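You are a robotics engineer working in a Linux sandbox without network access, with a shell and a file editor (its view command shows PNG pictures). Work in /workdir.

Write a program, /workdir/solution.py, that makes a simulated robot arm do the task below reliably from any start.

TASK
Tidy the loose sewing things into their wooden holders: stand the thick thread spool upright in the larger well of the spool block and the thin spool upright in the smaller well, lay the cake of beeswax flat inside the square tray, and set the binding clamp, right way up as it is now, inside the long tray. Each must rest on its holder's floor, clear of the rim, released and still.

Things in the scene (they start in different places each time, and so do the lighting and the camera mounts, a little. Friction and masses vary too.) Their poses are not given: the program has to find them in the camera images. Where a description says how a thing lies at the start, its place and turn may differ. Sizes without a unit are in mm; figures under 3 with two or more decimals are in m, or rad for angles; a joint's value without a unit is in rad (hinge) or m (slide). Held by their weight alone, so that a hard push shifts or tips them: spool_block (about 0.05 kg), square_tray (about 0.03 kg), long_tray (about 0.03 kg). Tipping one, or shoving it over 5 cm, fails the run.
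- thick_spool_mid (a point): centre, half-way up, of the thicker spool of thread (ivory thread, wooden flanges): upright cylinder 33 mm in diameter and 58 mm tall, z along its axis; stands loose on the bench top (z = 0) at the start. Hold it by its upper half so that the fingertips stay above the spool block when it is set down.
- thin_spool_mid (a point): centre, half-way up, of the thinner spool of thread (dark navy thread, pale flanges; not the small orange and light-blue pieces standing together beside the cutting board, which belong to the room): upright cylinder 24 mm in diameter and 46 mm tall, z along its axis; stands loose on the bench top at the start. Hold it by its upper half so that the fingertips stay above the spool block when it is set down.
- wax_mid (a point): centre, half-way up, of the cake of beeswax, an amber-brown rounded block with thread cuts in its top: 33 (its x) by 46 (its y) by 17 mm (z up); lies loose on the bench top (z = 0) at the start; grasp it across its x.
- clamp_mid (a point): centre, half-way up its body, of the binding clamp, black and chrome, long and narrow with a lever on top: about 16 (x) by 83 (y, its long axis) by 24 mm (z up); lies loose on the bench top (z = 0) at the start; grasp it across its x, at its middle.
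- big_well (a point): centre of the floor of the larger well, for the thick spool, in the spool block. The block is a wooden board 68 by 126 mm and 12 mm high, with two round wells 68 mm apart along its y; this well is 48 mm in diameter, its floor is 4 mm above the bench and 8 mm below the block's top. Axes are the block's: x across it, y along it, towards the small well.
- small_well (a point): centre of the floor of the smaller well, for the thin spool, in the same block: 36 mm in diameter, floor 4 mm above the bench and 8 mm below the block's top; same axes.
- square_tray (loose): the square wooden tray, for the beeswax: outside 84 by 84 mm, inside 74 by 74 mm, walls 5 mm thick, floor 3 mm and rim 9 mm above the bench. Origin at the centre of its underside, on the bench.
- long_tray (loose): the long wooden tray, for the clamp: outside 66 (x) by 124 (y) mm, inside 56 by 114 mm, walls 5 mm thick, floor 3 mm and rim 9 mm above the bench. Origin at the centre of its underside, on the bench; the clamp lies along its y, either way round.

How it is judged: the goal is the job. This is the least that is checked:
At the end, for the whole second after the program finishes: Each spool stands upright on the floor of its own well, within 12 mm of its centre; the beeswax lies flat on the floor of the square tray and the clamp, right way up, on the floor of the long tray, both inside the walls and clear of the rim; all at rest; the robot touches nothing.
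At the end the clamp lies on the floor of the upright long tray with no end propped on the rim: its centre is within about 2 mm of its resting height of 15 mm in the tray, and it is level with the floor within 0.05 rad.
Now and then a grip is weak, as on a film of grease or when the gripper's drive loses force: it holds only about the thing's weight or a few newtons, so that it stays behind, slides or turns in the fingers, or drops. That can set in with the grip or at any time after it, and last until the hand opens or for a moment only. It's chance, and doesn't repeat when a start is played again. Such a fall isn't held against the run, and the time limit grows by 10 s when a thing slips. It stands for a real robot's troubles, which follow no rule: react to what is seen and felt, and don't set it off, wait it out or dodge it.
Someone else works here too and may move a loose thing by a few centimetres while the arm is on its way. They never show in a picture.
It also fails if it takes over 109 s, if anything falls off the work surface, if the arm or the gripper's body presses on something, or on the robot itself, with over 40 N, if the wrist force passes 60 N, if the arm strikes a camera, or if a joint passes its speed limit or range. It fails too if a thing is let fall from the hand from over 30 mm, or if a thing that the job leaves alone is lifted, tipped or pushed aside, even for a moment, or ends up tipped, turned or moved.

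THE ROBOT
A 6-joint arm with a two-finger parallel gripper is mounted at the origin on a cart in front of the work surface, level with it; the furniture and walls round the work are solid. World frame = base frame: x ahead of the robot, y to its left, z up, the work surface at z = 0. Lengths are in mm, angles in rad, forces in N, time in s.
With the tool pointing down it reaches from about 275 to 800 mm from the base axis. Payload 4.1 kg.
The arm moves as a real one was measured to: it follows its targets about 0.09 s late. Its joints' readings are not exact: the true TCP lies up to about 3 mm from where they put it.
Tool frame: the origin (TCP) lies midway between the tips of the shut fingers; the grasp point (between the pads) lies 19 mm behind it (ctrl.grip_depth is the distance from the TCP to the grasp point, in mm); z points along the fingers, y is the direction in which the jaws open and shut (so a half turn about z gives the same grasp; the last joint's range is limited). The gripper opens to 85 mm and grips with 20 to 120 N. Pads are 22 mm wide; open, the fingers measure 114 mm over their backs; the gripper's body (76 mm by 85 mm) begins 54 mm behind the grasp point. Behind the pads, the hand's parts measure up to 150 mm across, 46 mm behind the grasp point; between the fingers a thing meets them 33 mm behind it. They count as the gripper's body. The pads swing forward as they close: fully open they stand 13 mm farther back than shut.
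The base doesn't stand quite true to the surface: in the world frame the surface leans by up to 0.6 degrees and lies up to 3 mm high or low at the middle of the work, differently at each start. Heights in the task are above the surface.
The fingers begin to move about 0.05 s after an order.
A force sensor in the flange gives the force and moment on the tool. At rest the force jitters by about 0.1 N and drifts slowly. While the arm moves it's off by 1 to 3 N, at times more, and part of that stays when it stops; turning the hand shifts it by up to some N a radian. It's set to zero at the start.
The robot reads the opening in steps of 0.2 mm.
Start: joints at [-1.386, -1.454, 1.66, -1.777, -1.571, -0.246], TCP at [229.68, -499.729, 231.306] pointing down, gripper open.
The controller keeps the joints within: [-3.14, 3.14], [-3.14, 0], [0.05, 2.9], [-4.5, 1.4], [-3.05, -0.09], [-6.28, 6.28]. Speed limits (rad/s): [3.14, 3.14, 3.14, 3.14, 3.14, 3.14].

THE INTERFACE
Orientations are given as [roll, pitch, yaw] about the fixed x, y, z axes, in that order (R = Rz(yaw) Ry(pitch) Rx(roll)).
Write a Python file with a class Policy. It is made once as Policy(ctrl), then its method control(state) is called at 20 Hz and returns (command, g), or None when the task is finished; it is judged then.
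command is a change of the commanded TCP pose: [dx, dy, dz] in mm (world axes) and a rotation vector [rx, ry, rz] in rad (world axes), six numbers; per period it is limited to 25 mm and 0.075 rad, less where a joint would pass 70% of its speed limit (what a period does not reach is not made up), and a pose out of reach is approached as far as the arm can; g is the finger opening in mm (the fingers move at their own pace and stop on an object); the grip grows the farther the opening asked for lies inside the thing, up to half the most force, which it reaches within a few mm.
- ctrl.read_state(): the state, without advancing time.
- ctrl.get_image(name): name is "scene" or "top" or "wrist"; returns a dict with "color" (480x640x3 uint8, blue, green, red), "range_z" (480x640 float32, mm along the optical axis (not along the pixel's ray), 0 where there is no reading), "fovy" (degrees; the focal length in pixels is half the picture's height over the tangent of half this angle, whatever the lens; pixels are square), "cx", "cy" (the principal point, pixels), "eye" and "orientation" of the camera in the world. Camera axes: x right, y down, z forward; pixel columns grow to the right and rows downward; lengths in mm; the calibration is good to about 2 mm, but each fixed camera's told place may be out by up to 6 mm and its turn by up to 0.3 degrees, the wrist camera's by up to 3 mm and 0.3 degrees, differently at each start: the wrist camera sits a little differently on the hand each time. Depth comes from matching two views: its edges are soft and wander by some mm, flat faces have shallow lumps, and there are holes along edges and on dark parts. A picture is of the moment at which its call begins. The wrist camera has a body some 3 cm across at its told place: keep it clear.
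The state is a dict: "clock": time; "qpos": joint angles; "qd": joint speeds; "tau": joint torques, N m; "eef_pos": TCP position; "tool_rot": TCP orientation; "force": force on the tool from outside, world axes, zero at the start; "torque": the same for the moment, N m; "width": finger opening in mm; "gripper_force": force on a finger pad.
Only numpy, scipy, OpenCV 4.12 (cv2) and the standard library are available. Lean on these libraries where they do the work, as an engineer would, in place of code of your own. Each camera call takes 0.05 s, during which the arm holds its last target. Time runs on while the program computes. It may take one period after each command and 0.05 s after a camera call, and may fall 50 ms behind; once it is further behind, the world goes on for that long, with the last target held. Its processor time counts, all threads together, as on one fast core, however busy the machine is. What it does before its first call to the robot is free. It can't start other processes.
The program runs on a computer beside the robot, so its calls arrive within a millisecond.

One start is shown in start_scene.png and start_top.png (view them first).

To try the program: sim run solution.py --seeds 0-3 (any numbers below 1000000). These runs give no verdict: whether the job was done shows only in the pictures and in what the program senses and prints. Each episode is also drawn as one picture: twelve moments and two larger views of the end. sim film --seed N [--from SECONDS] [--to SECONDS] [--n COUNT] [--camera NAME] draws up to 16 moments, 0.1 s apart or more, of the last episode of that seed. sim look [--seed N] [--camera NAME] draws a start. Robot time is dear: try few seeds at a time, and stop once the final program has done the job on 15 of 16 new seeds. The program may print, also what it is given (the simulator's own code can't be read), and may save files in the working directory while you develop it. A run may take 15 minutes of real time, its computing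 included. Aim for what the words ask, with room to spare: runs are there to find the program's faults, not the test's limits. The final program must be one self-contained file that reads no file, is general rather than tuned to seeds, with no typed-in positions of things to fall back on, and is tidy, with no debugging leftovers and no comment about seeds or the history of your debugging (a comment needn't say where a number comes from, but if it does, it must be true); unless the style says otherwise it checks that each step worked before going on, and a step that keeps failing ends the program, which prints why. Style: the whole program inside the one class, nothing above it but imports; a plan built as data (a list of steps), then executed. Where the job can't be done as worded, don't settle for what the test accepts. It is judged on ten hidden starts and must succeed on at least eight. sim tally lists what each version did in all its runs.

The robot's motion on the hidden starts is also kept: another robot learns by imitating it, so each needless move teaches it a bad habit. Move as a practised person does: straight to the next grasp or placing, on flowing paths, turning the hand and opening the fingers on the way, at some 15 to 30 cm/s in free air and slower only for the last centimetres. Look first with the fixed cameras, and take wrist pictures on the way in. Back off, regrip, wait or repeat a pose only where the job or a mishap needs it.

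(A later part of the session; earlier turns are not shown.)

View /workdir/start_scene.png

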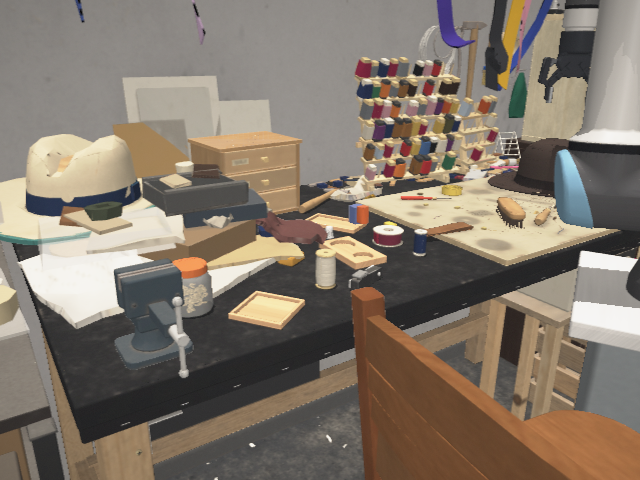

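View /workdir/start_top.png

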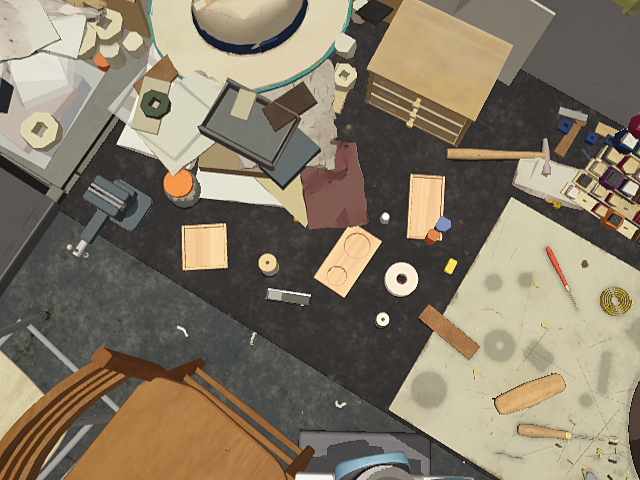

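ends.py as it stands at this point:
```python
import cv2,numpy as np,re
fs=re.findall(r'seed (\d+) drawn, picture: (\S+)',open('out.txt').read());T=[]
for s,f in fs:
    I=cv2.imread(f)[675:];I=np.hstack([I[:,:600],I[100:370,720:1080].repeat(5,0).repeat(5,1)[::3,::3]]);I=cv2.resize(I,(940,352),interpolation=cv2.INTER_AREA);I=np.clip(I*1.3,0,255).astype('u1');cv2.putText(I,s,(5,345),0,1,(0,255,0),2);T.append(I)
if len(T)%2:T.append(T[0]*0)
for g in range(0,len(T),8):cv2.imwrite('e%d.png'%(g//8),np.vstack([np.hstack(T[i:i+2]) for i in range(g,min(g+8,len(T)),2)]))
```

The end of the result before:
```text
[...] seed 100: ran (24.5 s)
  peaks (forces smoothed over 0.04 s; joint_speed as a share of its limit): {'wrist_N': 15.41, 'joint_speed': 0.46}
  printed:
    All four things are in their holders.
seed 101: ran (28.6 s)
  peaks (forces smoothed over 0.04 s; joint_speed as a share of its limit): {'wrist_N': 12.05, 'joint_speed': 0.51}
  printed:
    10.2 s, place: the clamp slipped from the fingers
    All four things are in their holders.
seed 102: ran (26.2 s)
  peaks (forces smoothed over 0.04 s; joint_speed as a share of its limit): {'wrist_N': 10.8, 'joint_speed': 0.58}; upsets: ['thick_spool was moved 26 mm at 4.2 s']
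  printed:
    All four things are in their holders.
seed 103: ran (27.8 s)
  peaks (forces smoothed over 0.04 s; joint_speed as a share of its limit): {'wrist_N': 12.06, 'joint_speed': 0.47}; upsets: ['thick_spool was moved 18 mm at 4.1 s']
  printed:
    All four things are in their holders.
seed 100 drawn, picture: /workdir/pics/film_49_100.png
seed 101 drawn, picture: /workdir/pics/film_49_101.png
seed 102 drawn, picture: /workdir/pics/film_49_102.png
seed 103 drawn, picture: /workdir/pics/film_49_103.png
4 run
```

```bash
cd /workdir && sed -n 305,560p solution.py; python3 ends.py
```

View /workdir/pics/film_49_101.png

View /workdir/e0.png

```text

    def seek_holder(self, name, why):
        holder = self.things[self.SEATS[name][0]]
        yield from self.peek(lambda views: self.find([holder], list(views)), True)
        return why, None if holder.pose is None else self.steps_for(name, "place")

    def approach(self, distance):
        while self.distance_to_goal() > distance and not self.dropped():
            yield

    def touch_down(self, creep):
        """Lowers the held item until it is felt to rest; returns how far above the floor."""
        floor = self.goal.position[2]
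        self.goal.position[2] -= 3
        self.goal.enter, self.goal.creep = True, creep
        forces = []
        while not self.dropped():
            height = self.state["eef_pos"][2] - floor
            force = self.state["force"][2]
            pressed = len(forces) > 2 and force - np.median(forces[-8:]) > 3.5
            if self.goal.entered and (pressed or height < -2.7):
                self.halt()
                return height
            forces.append(force)
            yield

    def release(self):
        self.opening = self.held.width + 12
        self.held = None
        for _ in range(10):
            yield
            if self.state["width"] > self.opening - 5:
                return

    def move_fingers(self, opening):
        self.opening, widths = opening, []
        while len(widths) < 5 or (np.ptp(widths[-3:]) > 0.3 and len(widths) < 25):
            yield
            widths.append(self.state["width"])

    def dropped(self):
        return self.held is not None and self.state["width"] < self.held.width - 5

    def after_drop(self):
        thing, self.held = self.held.thing, None
        thing.pose = np.append(self.state["eef_pos"][:2], 0)
        return f"the {thing.name} slipped from the fingers", self.steps_for(thing.name, "recover")

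    def seat(self, name):
        holder, offset = self.SEATS[name]
        pose = self.things[holder].pose
        return pose[:2] + offset * self.heading(pose[2])

    def seated(self, name):
        """Whether an item stands on its holder's floor, inside the walls."""
        thing, holder = self.things[name], self.things[self.SEATS[name][0]]
        inside = self.hollow(holder, *self.local(holder.pose, *self.model_points(thing)[:, :2].T)).max() < 2
        near = np.linalg.norm(thing.pose[:2] - self.seat(name)) < 25
        return inside and near and not thing.toppled and abs(thing.base - holder.floor) < 3.5

    # ------------------------------------------------------------------ grasps
    # A hold is (lean, ahead, up): the tilt of the hand at which the item is upright, and where
    # the middle of its underside then lies from the TCP, towards the camera's side and upwards.

    def aim_at(self, thing, lean, yaw):
        grasp = self.choose_grasp(thing, self.points_around(thing), lean, yaw)
        self.set_goal(grasp.position, grasp.angles)
        self.opening = grasp.opening
        return grasp

    def aim_at_seat(self):
        landing = self.choose_landing(self.held.thing, self.held.hold, self.angles[0])
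        self.set_goal(landing.position, landing.angles)
        return landing

    def choose_lean(self, thing):
        """No lean, unless the item or its seat is so near the stack that the hand must lean away."""
        costs = {}
        for lean in (0, 0.3, 0.55):
            grasp = self.choose_grasp(thing, self.points_around(thing), lean, self.angles[0])
            yield from self.breathe()
            landing = self.choose_landing(self.upright[thing.name], grasp.hold, grasp.angles[0])
            yield from self.breathe()
            costs[lean] = grasp.cost + landing.cost + 15 * lean
            if thing.toppled or max(grasp.tight, landing.tight) < 4:
                break
        return min(costs, key=costs.get)

    def choose_grasp(self, thing, points, lean, start):
        """The turn of the hand and the opening that leave the most room for the least turning."""
        grip = max(thing.grip, 4.5 + 11 * np.sin(lean))
        holds = {lean: (lean, 0, -grip)}
        if thing.toppled:
            # Taken at a slant, a quarter turn to the opposite slant stands the spool up.
            grip = thing.grip
            holds = {-side * np.pi / 4: (side * np.pi / 4, side * (thing.size[2] / 2 - grip), -thing.size[0] / 2)
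                     for side in (1, -1)}
        spot = thing.pose[:2]
        position = np.append(spot, self.bench(thing.plane, spot) + thing.base + grip)
        options = []
        for yaw, (tilt, hold) in itertools.product(self.yaws(thing.pose[2], thing.period), holds.items()):
            for play in (20, 14, 9):
                opening = thing.size[1] + play
                crowding, tight = self.crowding(points, position, (yaw, tilt), opening, thing)
                cost = crowding + 0.3 * (20 - play) + self.effort(position, (yaw, tilt), start)
                options.append(SimpleNamespace(cost=cost + 2 * (hold[0] < 0), crowding=crowding, tight=tight,
                                               position=position, angles=(yaw, tilt), opening=opening,
                                               hold=np.array(hold, float)))
                if crowding == 0:
                    break
        return min(options, key=lambda option: option.cost)

    def choose_landing(self, thing, hold, start):
        """Where the hand sets the item down: level, as far as that keeps the fingertips off the floor."""
        holder = self.things[self.SEATS[thing.name][0]]
        seat = self.seat(thing.name)
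        for tilt in np.linspace(np.clip(hold[0], -0.9, 0.9), 0, 10):
            ahead, below = self.hang(thing, hold, tilt)
            if below - 11 * abs(np.sin(tilt)) > 3:
                break
        height = self.bench(holder.plane, seat) + holder.floor + below
        points = self.points_around(thing, holder)
        options = []
        for yaw in self.yaws(holder.pose[2], holder.period if thing.period else 0):
            for shift in (0,) if holder.wells else (0, 9):
                spot = seat + shift * self.heading(yaw)
                position = np.append(spot - ahead * self.heading(yaw), height)
                crowding, tight = self.crowding(points, position, (yaw, tilt), thing.size[1] + 10, thing)
                cost = crowding + shift + self.effort(position, (yaw, tilt), start) + 2 * abs(yaw - self.HOME_YAW)
                options.append(SimpleNamespace(cost=cost, tight=tight, spot=spot, position=position,
                                               angles=(yaw, tilt)))
                if tight == 0:
                    break
        return min(options, key=lambda option: option.cost)

    @staticmethod
    def hang(thing, hold, tilt):
        """At a tilt of the hand: how far ahead of the TCP the item's underside is, and how far below."""
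        lean, ahead, up = hold
        cos, sin = np.cos(tilt - lean), np.sin(tilt - lean)
        return ahead * cos + up * sin, ahead * sin - up * cos + thing.size[0] / 2 * abs(sin)

    def measure_hold(self, view):
        """Fits the held item's profile between the fingers, in case it has slid or turned."""
        held = self.held
        raised = self.coloured(view, held.thing.colour)[::3, ::3] & (view.height[::3, ::3] > 6)
        points = self.cloud(view, 3)[raised]
        x, y, z = view.tool.inv().apply(points - view.tcp).T
        near = np.flatnonzero((abs(y) < 0.2 * held.width) & (abs(x) < 50) & (z > -42) & (z < held.thing.grip + 20))
        if len(near) < 25:
            return
        near = near[::len(near) // 80 + 1]
        x, z = x[near], z[near]

        def misfit(profile, lean, ahead, up):
            cos, sin = np.cos(lean), np.sin(lean)
            i, j = cos * x - sin * z - ahead + 100.5, -sin * x - cos * z - up + 100.5
            return profile[np.clip(i, 0, 199).astype(int), np.clip(j, 0, 199).astype(int)].mean(axis=-1)

        least = min(misfit(profile, *held.hold) for profile in held.thing.profiles) - 0.4
        if least < 1.0:
            return
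        for spans, steps in (((1.2, 20, 24), (0.1, 4, 3)), ((0.1, 4, 3), (0.02, 1, 1))):
            axes = [mid + np.arange(-span, span + step / 2, step)
                    for mid, span, step in zip(held.hold, spans, steps)]
            holds = np.stack(np.meshgrid(*axes), axis=-1).reshape(-1, 3)
            change = abs(holds - held.hold) @ (0.2, 0.005, 0.005)
            for profile in held.thing.profiles:
                costs = misfit(profile, *holds.T[..., None]) + change
                if costs.min() < min(least, 2.2):
                    least, held.hold = costs.min(), holds[costs.argmin()]
                yield from self.breathe()

    def yaws(self, direction, period):
        """Turns of the hand that line up with a direction; any turn if the period is 0."""
        if not period:
            return self.HOME_YAW + np.radians(np.arange(-90, 91, 15))
        yaws = direction + period * np.arange(-12, 12)
        return yaws[abs(yaws - self.HOME_YAW) < 2.0]

    def effort(self, position, angles, start):
        """The cost of turning the hand there, and of a tilt that takes the wrist out of its reach."""
        wrist = np.linalg.norm(position[:2] + 260 * np.sin(angles[1]) * self.heading(angles[0]))
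        return (abs(angles[0] - start) + 1.2 * abs(angles[0] - self.HOME_YAW)
                + max(wrist - self.REACH, 300 - wrist, 0))

    def crowding(self, points, position, angles, opening, thing):
        """How far obstacles reach into a 12 mm margin round the hand: weighted, and for the stacks alone."""
        points = points[np.abs(points[:, :2] - position[:2]).max(axis=1) < 110 + 150 * max(abs(angles[1]), 0.2)]
        stacks = points[points[:, 3] == self.STACK]
        if angles[1]:
            # A tilted hand comes straight down, so it also passes the stacks' tops with its fingers.
            points = np.vstack([points] + [stacks - (0, 0, drop, 0) for drop in (35, 70, 100)])
        x, y, z = np.einsum("ij,jk->ki", points[:, :3] - position, self.rotation(angles).as_matrix())
        half = opening / 2
        # Boxes reaching back along the tool: centre x, y, half sizes x, y, and front z.
        boxes = ((0, 0, 11, half + 9, 0), (0, 0, 11, half + 15, -8), (0, 0, 18, half + 33, -42),
                 (0, 0, 18, 70, -75), (0, 0, 38, 43, -73), (*self.CAMERA[:2], 25, 45, -120))
        room = np.min([np.maximum(np.maximum(abs(x - cx) - hx, abs(y - cy) - hy), z - front)
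                       for cx, cy, hx, hy, front in boxes], axis=0)
        reach = np.array([12 - room[points[:, 3] == kind].min(initial=12) for kind in range(len(self.WEIGHTS))])
        beside = self.outline(thing, *self.local((*position[:2], angles[0]), *stacks[:, :2].T))
        reach[self.STACK] = max(reach[self.STACK], 12 - beside.min(initial=12))
        return float(reach @ self.WEIGHTS), reach[self.STACK]

    # ------------------------------------------------------------------ motion

    @staticmethod
    def heading(angle):
        return np.array([np.cos(angle), np.sin(angle)])

    @staticmethod
    def rotation(angles):
        """The hand's orientation; a positive tilt swings the fingers away from the camera's side."""
        return Rotation.from_euler("xyz", [np.pi, angles[1], angles[0]])

    def set_goal(self, position, angles):
        """The hand flies to above the goal, and goes down among things once enter is set."""
        self.goal = SimpleNamespace(position=np.array(position, float), angles=np.array(angles, float),
                                    enter=False, entered=False, creep=0)
        self.map_obstacles()

    def halt(self):
        self.set_goal([*self.position[:2], self.state["eef_pos"][2]], self.angles)
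        self.goal.enter = self.goal.entered = True
        self.velocity[:] = 0
        self.climb = 0.0

    def distance_to_goal(self):
        return max(np.linalg.norm(self.goal.position[:2] - self.position[:2]),
                   100 * np.linalg.norm(self.goal.angles - self.angles))

    def braking_speed(self, distance):
        ease = 0.06 * self.ACCEL
        return np.sqrt(1.6 * self.ACCEL * distance + ease ** 2) - ease

    def safe_heights(self, spots, angles):
        """The lowest TCP height at each spot and turn that clears the obstacles with hand and load."""
        half = max(self.opening, self.state["width"]) / 2
        yaw, cos, sin = angles[:, 0], np.cos(angles[:, 1]), np.sin(angles[:, 1])
        forward, sideways = self.heading(yaw).T, -self.heading(yaw + np.pi / 2).T
        # Discs round the fingers, their links, the body and the camera: x, y, back, depth, radius.
        discs = ((0, 0, 0, 11, half + 26), (0, 0, 42, 18, half + 48), (0, 0, 73, 38, 85),
                 (*self.CAMERA[:2], 118, 5, 60))
        parts = [(spots + (x * cos + back * sin)[:, None] * forward + y * sideways,
                  back * cos - x * sin - depth * abs(sin), radius) for x, y, back, depth, radius in discs]
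        if self.held:
            ahead, below = self.hang(self.held.thing, self.held.hold, angles[:, 1])
            parts.append((spots + ahead[:, None] * forward, -below, self.held.thing.size[0] / 2 + 14))
        needs = []
        for centres, above, radius in parts:
            x, y, z = self.obstacles
            near = ((x > centres[:, 0].min() - radius) & (x < centres[:, 0].max() + radius)
                    & (y > centres[:, 1].min() - radius) & (y < centres[:, 1].max() + radius))
            under = (centres[:, :1] - x[near]) ** 2 + (centres[:, 1:] - y[near]) ** 2 < radius ** 2
            needs.append((under * z[near]).max(axis=1, initial=0) - above)
```

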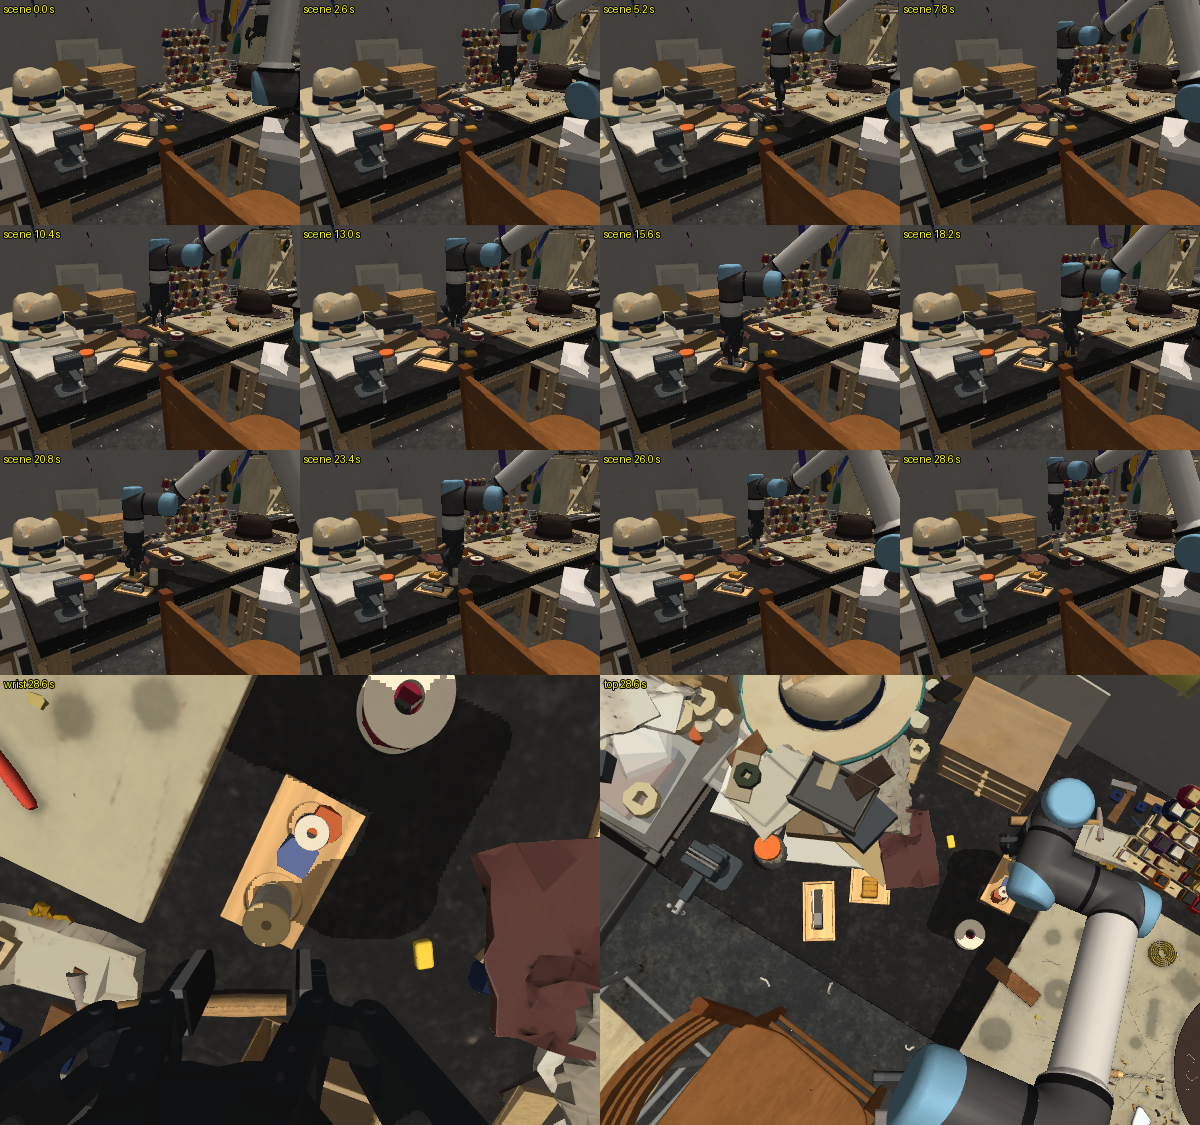

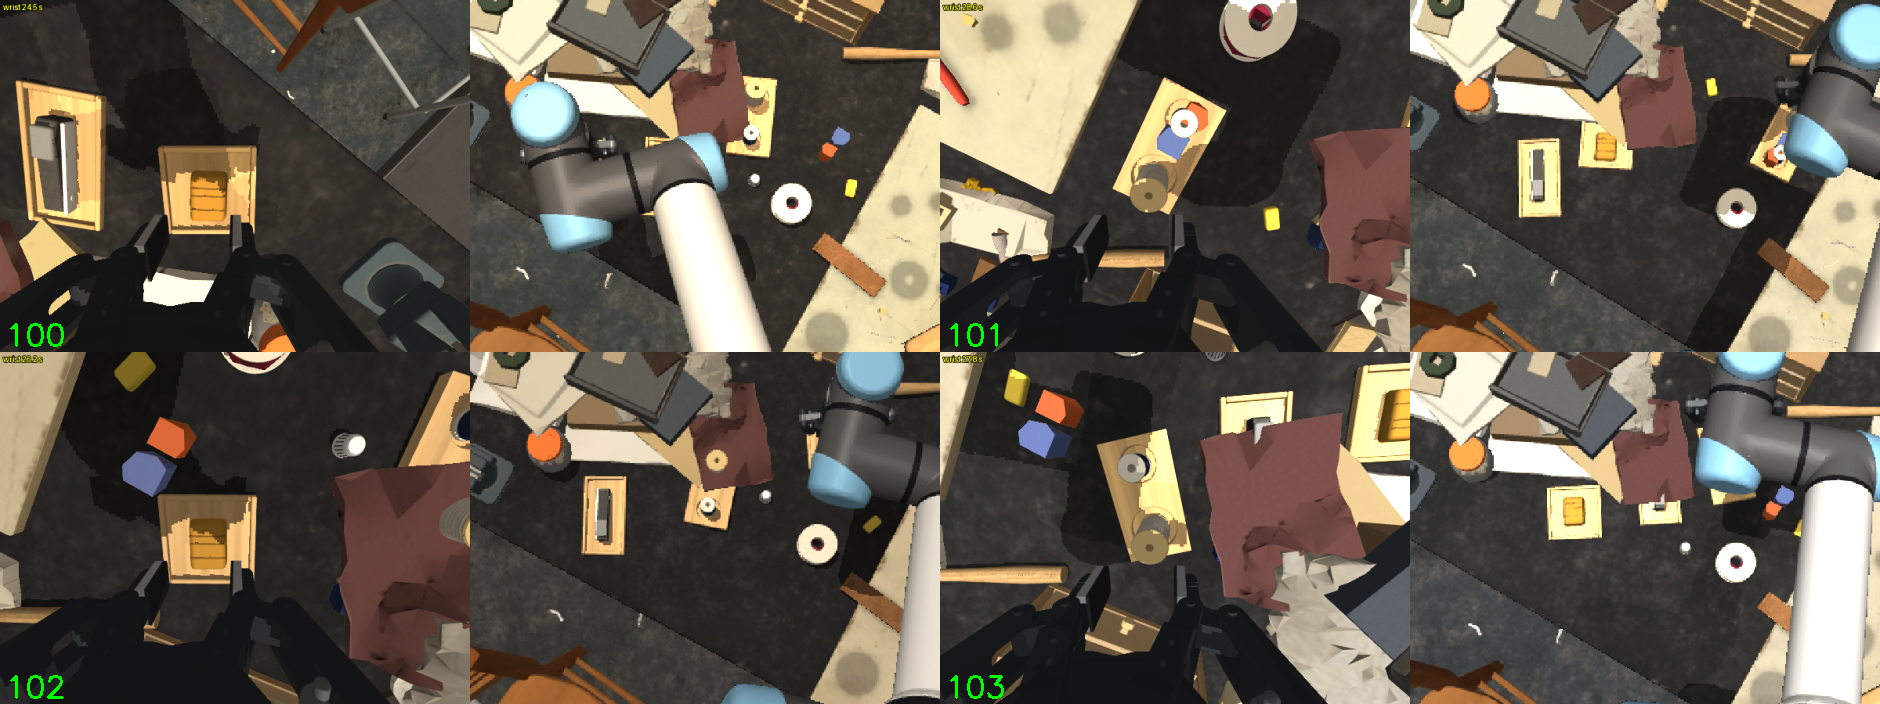

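```bash
cd /workdir && sim film --seed 101 --from 8.6 --to 13.5 --n 16 --camera wrist; sim tally | tail -15
```

```text
picture: /workdir/pics/part_2_101.png
version 1, grab.py: 10 runs, on seeds 0-9; peak wrist force 0 N, highest fall 0 mm, largest shift of a thing to be left alone 0 mm
version 2, grab2.py: 6 runs, on seeds 1,24,28,33-34,38; peak wrist force 2 N, highest fall 0 mm, largest shift of a thing to be left alone 0 mm
version 3, dev.py: 1 runs, on seeds 0; peak wrist force 11 N, highest fall 0 mm, largest shift of a thing to be left alone 0 mm
version 4, dev.py: 6 runs, on seeds 1-6; peak wrist force 29 N, highest fall 0 mm, largest shift of a thing to be left alone 0 mm
version 5, dev.py: 12 runs, on seeds 7-12,24-25,28-29,33-34; peak wrist force 64 N, highest fall 0 mm, largest shift of a thing to be left alone 0 mm
version 6, dev.py: 2 runs, on seeds 27,34; peak wrist force 13 N, highest fall 0 mm, largest shift of a thing to be left alone 0 mm
version 7, dev.py: 2 runs, on seeds 9,12; peak wrist force 62 N, highest fall 55 mm, largest shift of a thing to be left alone 0 mm
version 8, dev.py: 2 runs, on seeds 2,6; peak wrist force 11 N, highest fall 54 mm, largest shift of a thing to be left alone 0 mm
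version 9, dev.py: 2 runs, on seeds 2,6; peak wrist force 12 N, highest fall 64 mm, largest shift of a thing to be left alone 0 mm
version 10, dev.py: 2 runs, on seeds 10-11; peak wrist force 11 N, highest fall 0 mm, largest shift of a thing to be left alone 0 mm
version 11, solution.py as it stands: 4 runs, on seeds 100-103; peak wrist force 15 N, highest fall 0 mm, largest shift of a thing to be left alone 0 mm
```

View /workdir/pics/part_2_101.png

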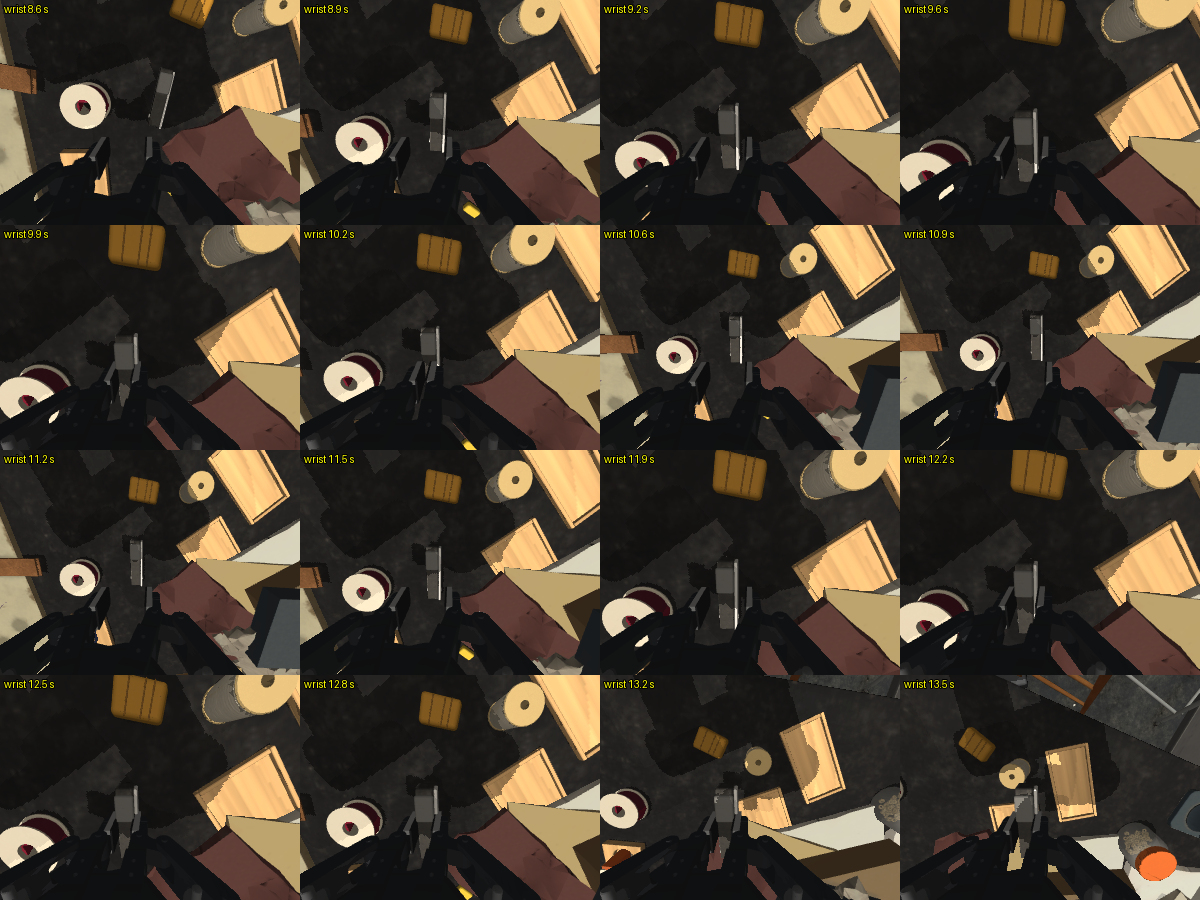

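```bash
cd /workdir && sim run solution.py --seeds 104-109 > out.txt 2>&1; grep -v drawn out.txt; python3 ends.py
```

View /workdir/e0.png

```text
seed 104: ran (27.65 s)
  peaks (forces smoothed over 0.04 s; joint_speed as a share of its limit): {'wrist_N': 13.09, 'joint_speed': 0.51}
  printed:
    4.8 s, place: the thin spool slipped from the fingers
    All four things are in their holders.
seed 105: ran (26.65 s)
  peaks (forces smoothed over 0.04 s; joint_speed as a share of its limit): {'wrist_N': 10.08, 'joint_speed': 0.57}; upsets: ['thick_spool was moved 29 mm at 2.5 s']
  printed:
    All four things are in their holders.
seed 106: ran (23.8 s)
  peaks (forces smoothed over 0.04 s; joint_speed as a share of its limit): {'wrist_N': 11.53, 'joint_speed': 0.48}
  printed:
    All four things are in their holders.
seed 107: ran (25.05 s)
  peaks (forces smoothed over 0.04 s; joint_speed as a share of its limit): {'wrist_N': 12.05, 'joint_speed': 0.56}
  printed:
    All four things are in their holders.
seed 108: ran (24.55 s)
  peaks (forces smoothed over 0.04 s; joint_speed as a share of its limit): {'wrist_N': 10.76, 'joint_speed': 0.59}; upsets: ['thick_spool was moved 27 mm at 2.4 s']
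  printed:
    All four things are in their holders.
seed 109: ran (25.45 s)
  peaks (forces smoothed over 0.04 s; joint_speed as a share of its limit): {'wrist_N': 16.31, 'joint_speed': 0.58}
  printed:
    All four things are in their holders.
6 run
```

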